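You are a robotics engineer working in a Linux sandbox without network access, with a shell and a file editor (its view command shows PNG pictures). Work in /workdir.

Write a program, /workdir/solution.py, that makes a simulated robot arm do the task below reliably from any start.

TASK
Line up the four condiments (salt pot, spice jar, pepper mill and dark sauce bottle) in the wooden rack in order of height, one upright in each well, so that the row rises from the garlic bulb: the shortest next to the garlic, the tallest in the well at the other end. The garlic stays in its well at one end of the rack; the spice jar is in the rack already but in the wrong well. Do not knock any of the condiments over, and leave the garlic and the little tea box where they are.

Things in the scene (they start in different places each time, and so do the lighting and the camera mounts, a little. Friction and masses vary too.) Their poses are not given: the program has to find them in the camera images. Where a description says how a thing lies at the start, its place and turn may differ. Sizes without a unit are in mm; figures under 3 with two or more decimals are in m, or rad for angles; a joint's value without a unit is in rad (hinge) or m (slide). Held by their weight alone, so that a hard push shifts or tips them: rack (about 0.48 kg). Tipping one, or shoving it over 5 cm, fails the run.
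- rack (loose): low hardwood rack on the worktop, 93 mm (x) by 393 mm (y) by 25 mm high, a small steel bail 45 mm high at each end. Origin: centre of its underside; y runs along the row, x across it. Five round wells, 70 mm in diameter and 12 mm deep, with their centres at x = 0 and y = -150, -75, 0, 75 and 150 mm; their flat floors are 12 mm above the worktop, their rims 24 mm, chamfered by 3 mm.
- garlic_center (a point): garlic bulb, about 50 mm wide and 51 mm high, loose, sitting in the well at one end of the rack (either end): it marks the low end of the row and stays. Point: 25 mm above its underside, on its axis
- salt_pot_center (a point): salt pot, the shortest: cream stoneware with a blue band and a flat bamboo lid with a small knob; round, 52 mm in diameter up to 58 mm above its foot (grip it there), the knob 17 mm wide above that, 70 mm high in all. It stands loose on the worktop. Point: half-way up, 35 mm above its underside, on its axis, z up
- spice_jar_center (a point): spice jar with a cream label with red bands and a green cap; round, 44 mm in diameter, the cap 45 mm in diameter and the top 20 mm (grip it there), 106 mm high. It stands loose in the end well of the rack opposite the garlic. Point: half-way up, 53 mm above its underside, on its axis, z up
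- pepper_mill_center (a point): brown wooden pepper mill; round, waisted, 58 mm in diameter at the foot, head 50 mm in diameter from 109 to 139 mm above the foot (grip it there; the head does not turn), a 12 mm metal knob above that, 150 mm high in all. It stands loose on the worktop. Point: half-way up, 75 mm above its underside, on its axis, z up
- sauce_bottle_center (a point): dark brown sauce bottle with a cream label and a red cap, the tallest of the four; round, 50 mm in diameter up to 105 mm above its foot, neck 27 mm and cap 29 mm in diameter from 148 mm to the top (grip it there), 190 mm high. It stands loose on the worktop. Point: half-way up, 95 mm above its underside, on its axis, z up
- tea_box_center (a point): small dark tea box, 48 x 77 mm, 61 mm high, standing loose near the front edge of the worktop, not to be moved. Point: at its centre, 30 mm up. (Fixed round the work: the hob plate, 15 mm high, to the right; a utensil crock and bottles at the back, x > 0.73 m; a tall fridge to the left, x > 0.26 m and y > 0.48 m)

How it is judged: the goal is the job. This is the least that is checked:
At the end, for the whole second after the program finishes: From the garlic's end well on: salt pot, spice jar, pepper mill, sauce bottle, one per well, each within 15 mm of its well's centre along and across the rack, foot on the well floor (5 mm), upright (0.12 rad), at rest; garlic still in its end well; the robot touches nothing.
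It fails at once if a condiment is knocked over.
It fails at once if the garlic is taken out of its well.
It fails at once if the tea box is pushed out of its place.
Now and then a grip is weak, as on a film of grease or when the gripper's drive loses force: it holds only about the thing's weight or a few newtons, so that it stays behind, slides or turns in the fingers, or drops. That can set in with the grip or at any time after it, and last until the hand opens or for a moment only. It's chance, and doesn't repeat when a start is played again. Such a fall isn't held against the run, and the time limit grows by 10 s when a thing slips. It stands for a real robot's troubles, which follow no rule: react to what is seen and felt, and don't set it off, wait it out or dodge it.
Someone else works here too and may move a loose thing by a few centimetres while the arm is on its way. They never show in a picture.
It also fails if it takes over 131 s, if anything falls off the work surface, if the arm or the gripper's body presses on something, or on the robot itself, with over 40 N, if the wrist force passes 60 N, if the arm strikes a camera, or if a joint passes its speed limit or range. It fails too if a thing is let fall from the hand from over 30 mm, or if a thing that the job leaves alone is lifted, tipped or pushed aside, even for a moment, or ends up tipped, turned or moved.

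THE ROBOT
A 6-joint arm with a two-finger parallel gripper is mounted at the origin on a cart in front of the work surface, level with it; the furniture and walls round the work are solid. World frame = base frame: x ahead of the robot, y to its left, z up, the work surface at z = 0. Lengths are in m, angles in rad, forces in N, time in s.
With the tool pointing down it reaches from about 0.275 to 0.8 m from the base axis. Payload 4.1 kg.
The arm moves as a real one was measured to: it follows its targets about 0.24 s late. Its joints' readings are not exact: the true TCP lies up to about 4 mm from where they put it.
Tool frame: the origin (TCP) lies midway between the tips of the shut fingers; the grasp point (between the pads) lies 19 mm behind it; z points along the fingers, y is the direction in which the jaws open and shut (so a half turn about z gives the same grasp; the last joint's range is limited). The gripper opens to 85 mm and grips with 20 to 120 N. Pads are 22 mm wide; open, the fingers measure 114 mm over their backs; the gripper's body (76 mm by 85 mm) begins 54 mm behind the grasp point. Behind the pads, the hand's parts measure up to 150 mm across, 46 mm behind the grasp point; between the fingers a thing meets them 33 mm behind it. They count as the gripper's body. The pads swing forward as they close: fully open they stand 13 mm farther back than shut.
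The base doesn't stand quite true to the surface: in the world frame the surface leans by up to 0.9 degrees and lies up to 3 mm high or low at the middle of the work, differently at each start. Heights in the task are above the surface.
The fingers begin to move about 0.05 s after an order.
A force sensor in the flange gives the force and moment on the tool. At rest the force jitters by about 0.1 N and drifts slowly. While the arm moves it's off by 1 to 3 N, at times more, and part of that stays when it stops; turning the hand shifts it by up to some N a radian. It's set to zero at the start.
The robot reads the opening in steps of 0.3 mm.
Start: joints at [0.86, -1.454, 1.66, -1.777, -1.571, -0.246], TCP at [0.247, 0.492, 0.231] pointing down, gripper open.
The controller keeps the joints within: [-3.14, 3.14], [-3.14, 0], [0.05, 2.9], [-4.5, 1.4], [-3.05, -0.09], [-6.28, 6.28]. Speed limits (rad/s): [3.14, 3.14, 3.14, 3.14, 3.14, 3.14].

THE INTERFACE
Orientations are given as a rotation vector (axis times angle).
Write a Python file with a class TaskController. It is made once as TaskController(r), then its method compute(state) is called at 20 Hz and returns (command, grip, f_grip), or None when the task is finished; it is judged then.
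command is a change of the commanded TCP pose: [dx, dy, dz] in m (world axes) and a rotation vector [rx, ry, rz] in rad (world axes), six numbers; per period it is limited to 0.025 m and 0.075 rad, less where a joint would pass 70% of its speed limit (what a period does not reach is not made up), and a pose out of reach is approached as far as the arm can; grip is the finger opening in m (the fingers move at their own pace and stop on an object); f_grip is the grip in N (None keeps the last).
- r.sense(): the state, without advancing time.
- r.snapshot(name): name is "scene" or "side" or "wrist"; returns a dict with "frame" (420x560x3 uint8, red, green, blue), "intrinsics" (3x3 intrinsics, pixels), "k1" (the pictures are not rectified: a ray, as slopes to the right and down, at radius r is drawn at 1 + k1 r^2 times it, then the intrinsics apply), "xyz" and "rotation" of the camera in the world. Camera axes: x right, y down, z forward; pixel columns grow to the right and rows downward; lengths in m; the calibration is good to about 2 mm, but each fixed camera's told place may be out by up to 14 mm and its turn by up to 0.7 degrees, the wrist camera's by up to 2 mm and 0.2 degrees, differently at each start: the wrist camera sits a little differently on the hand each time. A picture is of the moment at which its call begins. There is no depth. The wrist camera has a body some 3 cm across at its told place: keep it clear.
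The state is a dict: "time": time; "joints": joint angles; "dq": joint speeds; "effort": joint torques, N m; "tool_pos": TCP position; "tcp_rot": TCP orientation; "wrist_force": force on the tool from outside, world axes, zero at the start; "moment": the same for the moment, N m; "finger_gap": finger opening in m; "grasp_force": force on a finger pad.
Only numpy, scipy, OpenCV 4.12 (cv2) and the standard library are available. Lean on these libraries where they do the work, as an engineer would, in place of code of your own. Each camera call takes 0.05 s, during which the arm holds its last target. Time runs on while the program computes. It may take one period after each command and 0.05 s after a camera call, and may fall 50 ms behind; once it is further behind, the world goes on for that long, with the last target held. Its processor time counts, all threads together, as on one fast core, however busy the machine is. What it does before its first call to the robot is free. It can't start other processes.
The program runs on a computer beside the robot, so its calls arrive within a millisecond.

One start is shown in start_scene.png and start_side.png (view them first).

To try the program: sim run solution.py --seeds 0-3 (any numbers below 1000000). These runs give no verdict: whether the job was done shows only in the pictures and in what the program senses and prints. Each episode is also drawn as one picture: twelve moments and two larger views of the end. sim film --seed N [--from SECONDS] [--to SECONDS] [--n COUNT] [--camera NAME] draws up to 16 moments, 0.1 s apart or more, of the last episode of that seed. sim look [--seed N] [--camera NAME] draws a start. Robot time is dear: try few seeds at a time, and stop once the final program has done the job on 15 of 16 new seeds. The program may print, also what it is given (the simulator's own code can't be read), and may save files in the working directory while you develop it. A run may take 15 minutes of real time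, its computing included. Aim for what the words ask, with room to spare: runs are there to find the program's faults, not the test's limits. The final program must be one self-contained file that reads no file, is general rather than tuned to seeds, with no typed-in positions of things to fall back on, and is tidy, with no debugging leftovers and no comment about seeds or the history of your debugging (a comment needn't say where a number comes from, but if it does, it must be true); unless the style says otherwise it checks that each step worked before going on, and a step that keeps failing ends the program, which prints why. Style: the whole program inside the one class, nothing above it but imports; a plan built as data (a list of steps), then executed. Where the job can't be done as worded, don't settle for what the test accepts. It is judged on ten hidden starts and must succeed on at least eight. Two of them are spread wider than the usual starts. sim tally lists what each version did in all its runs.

```bash
cd /workdir; ls -la; sim --help; nproc; python3 -c "import cv2,scipy,numpy;print(cv2.__version__,scipy.__version__,numpy.__version__)"
```

View /workdir/start_scene.png

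View /workdir/start_side.png

```text
total 680
drwxr-xr-x  3 agent agent   4096 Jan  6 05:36 .
drwxr-xr-x 23 root  root    4096 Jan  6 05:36 ..
drwxr-xr-x  2 agent agent   4096 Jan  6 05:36 pics
-rw-r--r--  1 agent agent 316983 Jan  1  1970 start_scene.png
-rw-r--r--  1 agent agent 361070 Jan  1  1970 start_side.png
usage: sim [-h] {run,look,film,tally} ...

positional arguments:
  {run,look,film,tally}

options:
  -h, --help            show this help message and exit
4
4.12.0 1.16.1 2.3.5
```

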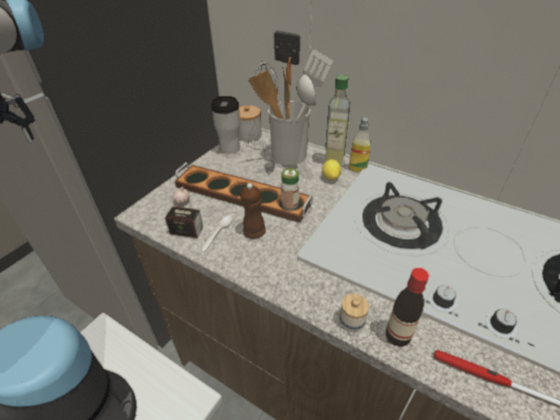

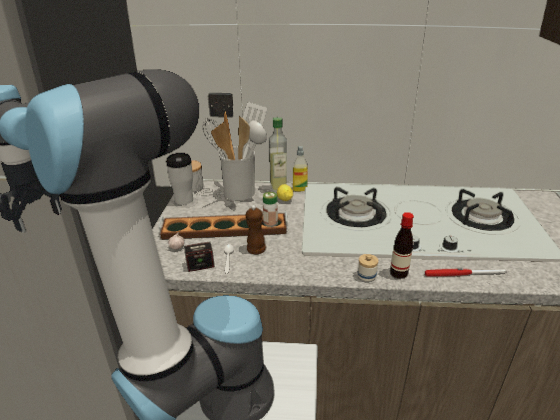

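```bash
cd /workdir; ls pics; for c in run look film tally; do sim $c --help; done; python3 -c "
import cv2
a=cv2.imread('start_scene.png');b=cv2.imread('start_side.png')
print(a.shape)
cv2.imwrite('z.png',cv2.vconcat([cv2.resize(a[140:270,140:340],None,fx=5,fy=5,interpolation=cv2.INTER_CUBIC),cv2.resize(b[170:290,130:330],None,fx=5,fy=5,interpolation=cv2.INTER_CUBIC)]))"
```

View /workdir/z.png

```text
usage: sim run [-h] [--seeds SEEDS] [--film] program

positional arguments:
  program

options:
  -h, --help     show this help message and exit
  --seeds SEEDS
  --film
usage: sim look [-h] [--seed SEED] [--camera CAMERA]

options:
  -h, --help       show this help message and exit
  --seed SEED
  --camera CAMERA
usage: sim film [-h] [--seed SEED] [--from START] [--to STOP] [--n N]
                [--camera CAMERA]

options:
  -h, --help       show this help message and exit
  --seed SEED
  --from START
  --to STOP
  --n N
  --camera CAMERA
usage: sim tally [-h] [program]

positional arguments:
  program

options:
  -h, --help  show this help message and exit
(420, 560, 3)
```

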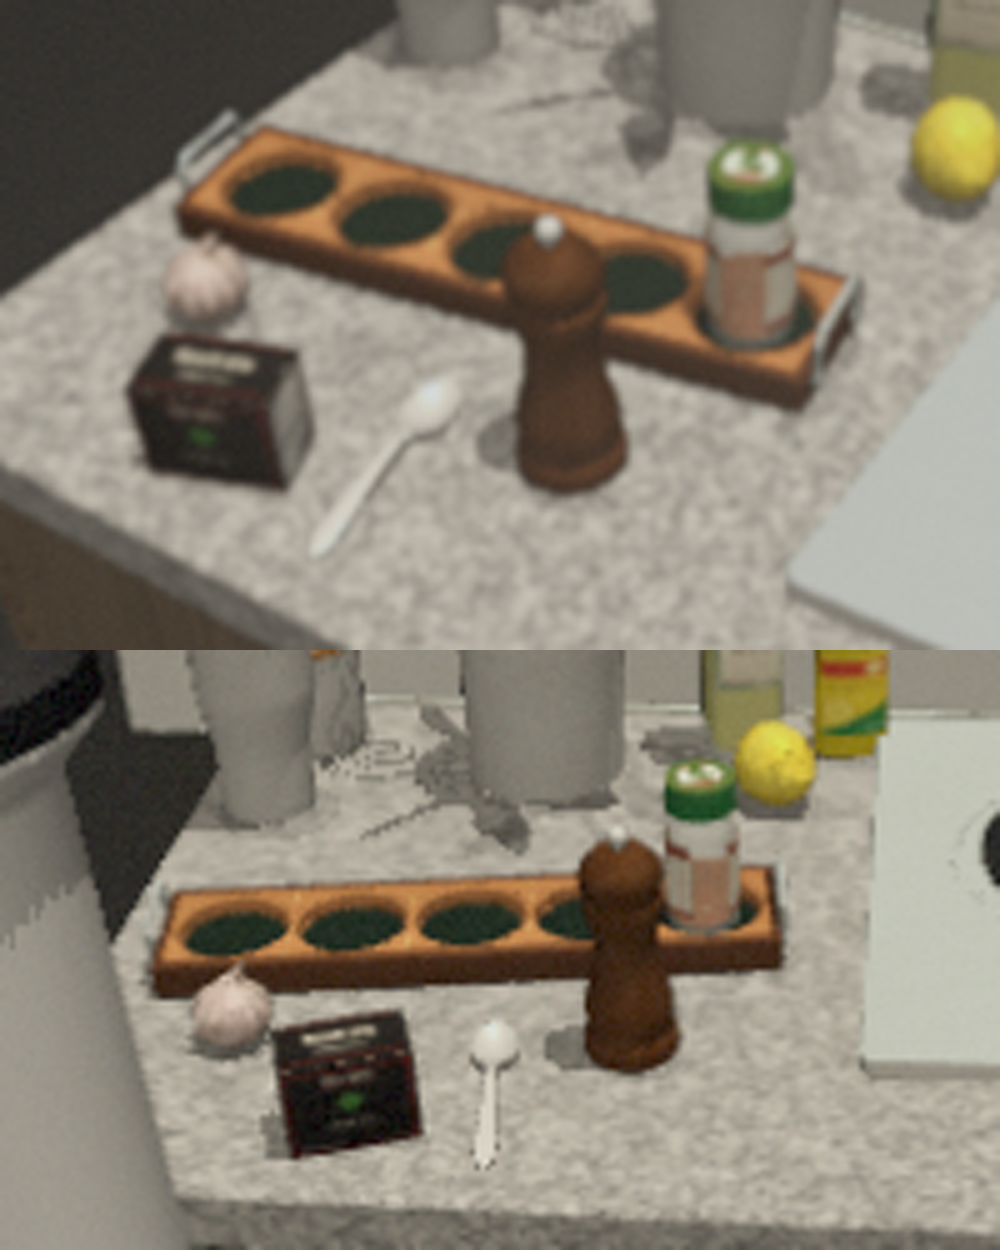

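```bash
cd /workdir; for s in 0 1 2 3 4 5; do sim look --seed $s --camera scene; done; sim look --seed 0 --camera side;  sim look --seed 0 --camera wrist; ls pics
```

```text
picture: /workdir/pics/look_1.png
picture: /workdir/pics/look_2.png
picture: /workdir/pics/look_3.png
picture: /workdir/pics/look_4.png
picture: /workdir/pics/look_5.png
picture: /workdir/pics/look_6.png
picture: /workdir/pics/look_7.png
picture: /workdir/pics/look_8.png
look_1.png
look_2.png
look_3.png
look_4.png
look_5.png
look_6.png
look_7.png
look_8.png
```

```bash
cd /workdir; python3 -c "
import cv2
I=[cv2.imread(f'pics/look_{i}.png') for i in range(1,9)]
print([i.shape for i in I])
I=[cv2.resize(i,(560,420)) for i in I]+[I[0][:420,:560]*0]
cv2.imwrite('z.png',cv2.vconcat([cv2.hconcat(I[k:k+3]) for k in (0,3,6)]))"
```

View /workdir/z.png

```text
[(420, 560, 3), (420, 560, 3), (420, 560, 3), (420, 560, 3), (420, 560, 3), (420, 560, 3), (420, 560, 3), (420, 560, 3)]
```

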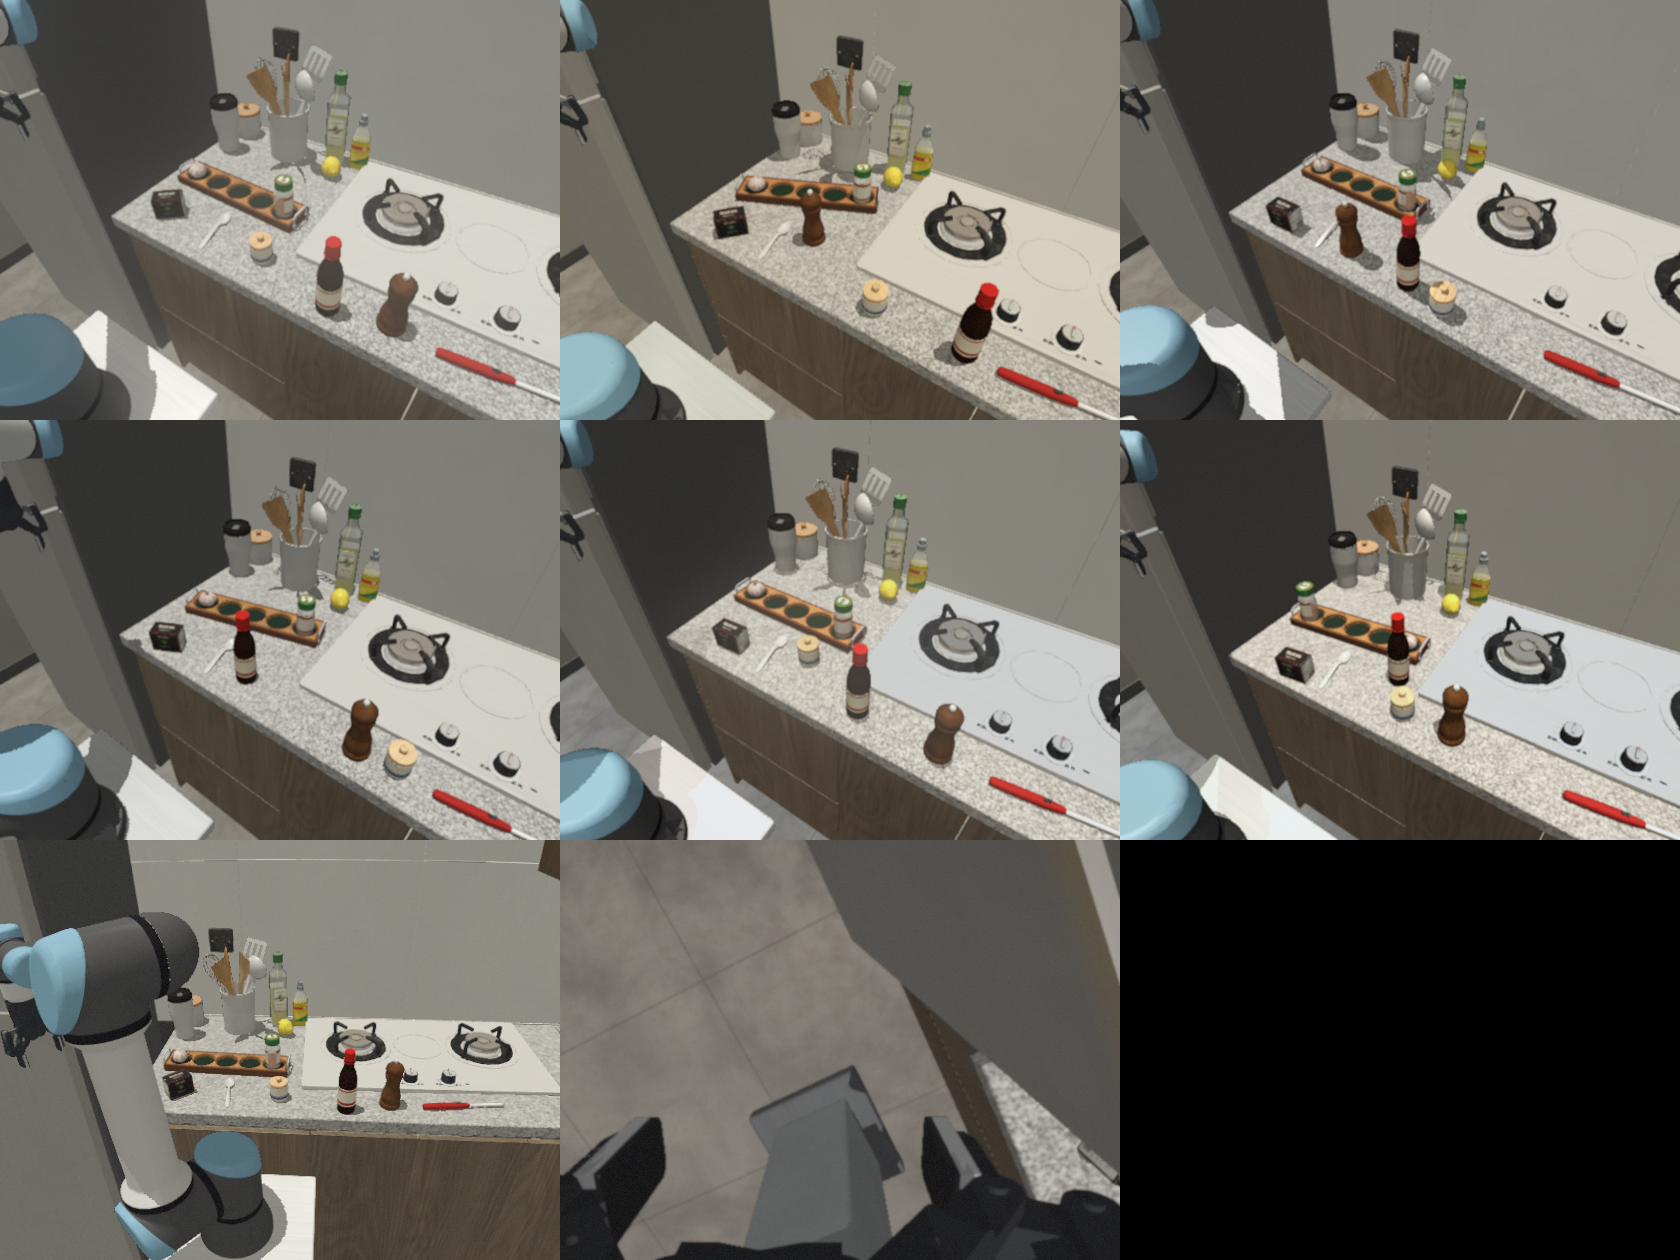

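```bash
cd /workdir; mkdir -p dev; cat > dev/p0.py <<'E'
import numpy as np
class TaskController:
    def __init__(s,r):
        np.set_printoptions(precision=4,suppress=True)
        print(r.sense())
        for n in ('scene','side','wrist'):
            d=r.snapshot(n); d.pop('frame'); print(n,d)
    def compute(s,st): return None
E
sim run dev/p0.py --seeds 0
```

```text
seed 0: ran (1.45 s)
  peaks (forces smoothed over 0.04 s; joint_speed as a share of its limit): {'wrist_N': 0.02, 'joint_speed': 0.0}
  printed:
    {'time': 0.0, 'joints': array([ 0.8599, -1.4535,  1.66  , -1.7773, -1.5708, -0.2461]), 'dq': array([ 0.0007, -0.0003, -0.0016, -0.0005, -0.001 ,  0.0002]), 'effort': array([ -0.0145, -28.0668, -22.6114,  -2.5703,  -0.0245,   0.0264]), 'tool_pos': array([0.2465, 0.4916, 0.2313]), 'tcp_rot': array([ 2.6733,  1.6501, -0.    ]), 'wrist_force': array([0., 0., 0.]), 'moment': array([-0.0001, -0.0012,  0.0007]), 'grasp_force': 0.0, 'finger_gap': 0.08547}
    scene {'intrinsics': array([[375.5401,   0.    , 281.6695],
           [  0.    , 375.5401, 209.1319],
           [  0.    ,   0.    ,   1.    ]]), 'k1': -0.017493462671147302, 'xyz': array([-0.0211, -0.425 ,  0.6543]), 'rotation': array([-2.0226,  1.1433, -0.4793])}
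    side {'intrinsics': array([[447.2219,   0.    , 282.2485],
           [  0.    , 447.2219, 212.734 ],
           [  0.    ,   0.    ,   1.    ]]), 'k1': -0.07224562735411758, 'xyz': array([-0.5775, -0.1631,  0.7782]), 'rotation': array([-1.6455,  1.536 , -0.8156])}
    wrist {'intrinsics': array([[430.7706,   0.    , 277.6707],
           [  0.    , 430.7706, 206.8408],
           [  0.    ,   0.    ,   1.    ]]), 'k1': -0.02725500963451434, 'xyz': array([0.2911, 0.5439, 0.3739]), 'rotation': array([ 2.8025, -0.6636, -0.0892])}
1 run
```

```bash
cd /workdir; cat > dev/k.py <<'E'
import numpy as np
from scipy.spatial.transform import Rotation as R
np.set_printoptions(precision=4,suppress=True)
Rt=R.from_rotvec([2.6733,1.6501,0]).as_matrix();Rc=R.from_rotvec([2.8025,-.6636,-.0892]).as_matrix()
print(Rt,Rt.T@(np.array([.2911,.5439,.3739])-[.2465,.4916,.2313]),Rt.T@Rc,sep='\n')
def fk(q):
    d=[.1625,0,0,.1333,.0997,.0996];a=[0,-.425,-.3922,0,0,0];al=[np.pi/2,0,0,np.pi/2,-np.pi/2,0]
    T=np.diag([-1,-1,1,1.])
    for i in range(6):
        c,s=np.cos(q[i]),np.sin(q[i]);ca,sa=np.cos(al[i]),np.sin(al[i])
        T=T@np.array([[c,-s*ca,s*sa,a[i]*c],[s,c*ca,-c*sa,a[i]*s],[0,sa,ca,d[i]],[0,0,0,1]])
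    return T
print(fk([ 0.8599, -1.4535,  1.66  , -1.7773, -1.5708, -0.2461]))
import cv2
def bp(K,xyz,rv,uv,z):
    d=R.from_rotvec(rv).apply([(uv[0]-K[1])/K[0],(uv[1]-K[2])/K[0],1]);return np.array(xyz)+d*(z-xyz[2])/d[2]
for n,uv,z in [('garlic',(197,172),.035),('jar',(285,213),.012),('salt',(261,255),0),('sauce',(328,308),0),('mill',(393,325),0),('tea',(168,212),0),('corner',(113,217),0),('edge',(480,418),0),('hob',(298,255),0),('crock',(290,157),0),('cup',(228,146),0),('lemon',(331,170),.02),('lighter',(438,353),0.01)]:
    print(n,bp((375.5,281.7,209.1),[-.0211,-.425,.6543],[-2.0226,1.1433,-.4793],uv,z))
E
python3 dev/k.py
```

```text
[[ 0.4482  0.8939  0.    ]
 [ 0.8939 -0.4482 -0.    ]
 [-0.      0.     -1.    ]]
[ 0.0667  0.0164 -0.1426]
[[-0.0002 -0.9645 -0.2642]
 [ 1.     -0.0002 -0.    ]
 [-0.     -0.2642  0.9645]]
[[ 0.8939 -0.4482  0.      0.247 ]
 [-0.4482 -0.8939  0.      0.4911]
 [ 0.     -0.     -1.      0.4046]
 [ 0.      0.      0.      1.    ]]
garlic [0.6017 0.2865 0.035 ]
jar [ 0.5953 -0.019   0.012 ]
salt [ 0.4507 -0.0413  0.    ]
sauce [ 0.3989 -0.2431  0.    ]
mill [ 0.428  -0.3692  0.    ]
tea [0.4538 0.2674 0.    ]
corner [0.3643 0.3839 0.    ]
edge [ 0.3366 -0.5442  0.    ]
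hob [ 0.4943 -0.1168  0.    ]
crock [0.8473 0.1183 0.    ]
cup [0.8054 0.3381 0.    ]
lemon [ 0.8182 -0.0407  0.02  ]
lighter [ 0.4072 -0.458   0.01  ]
```

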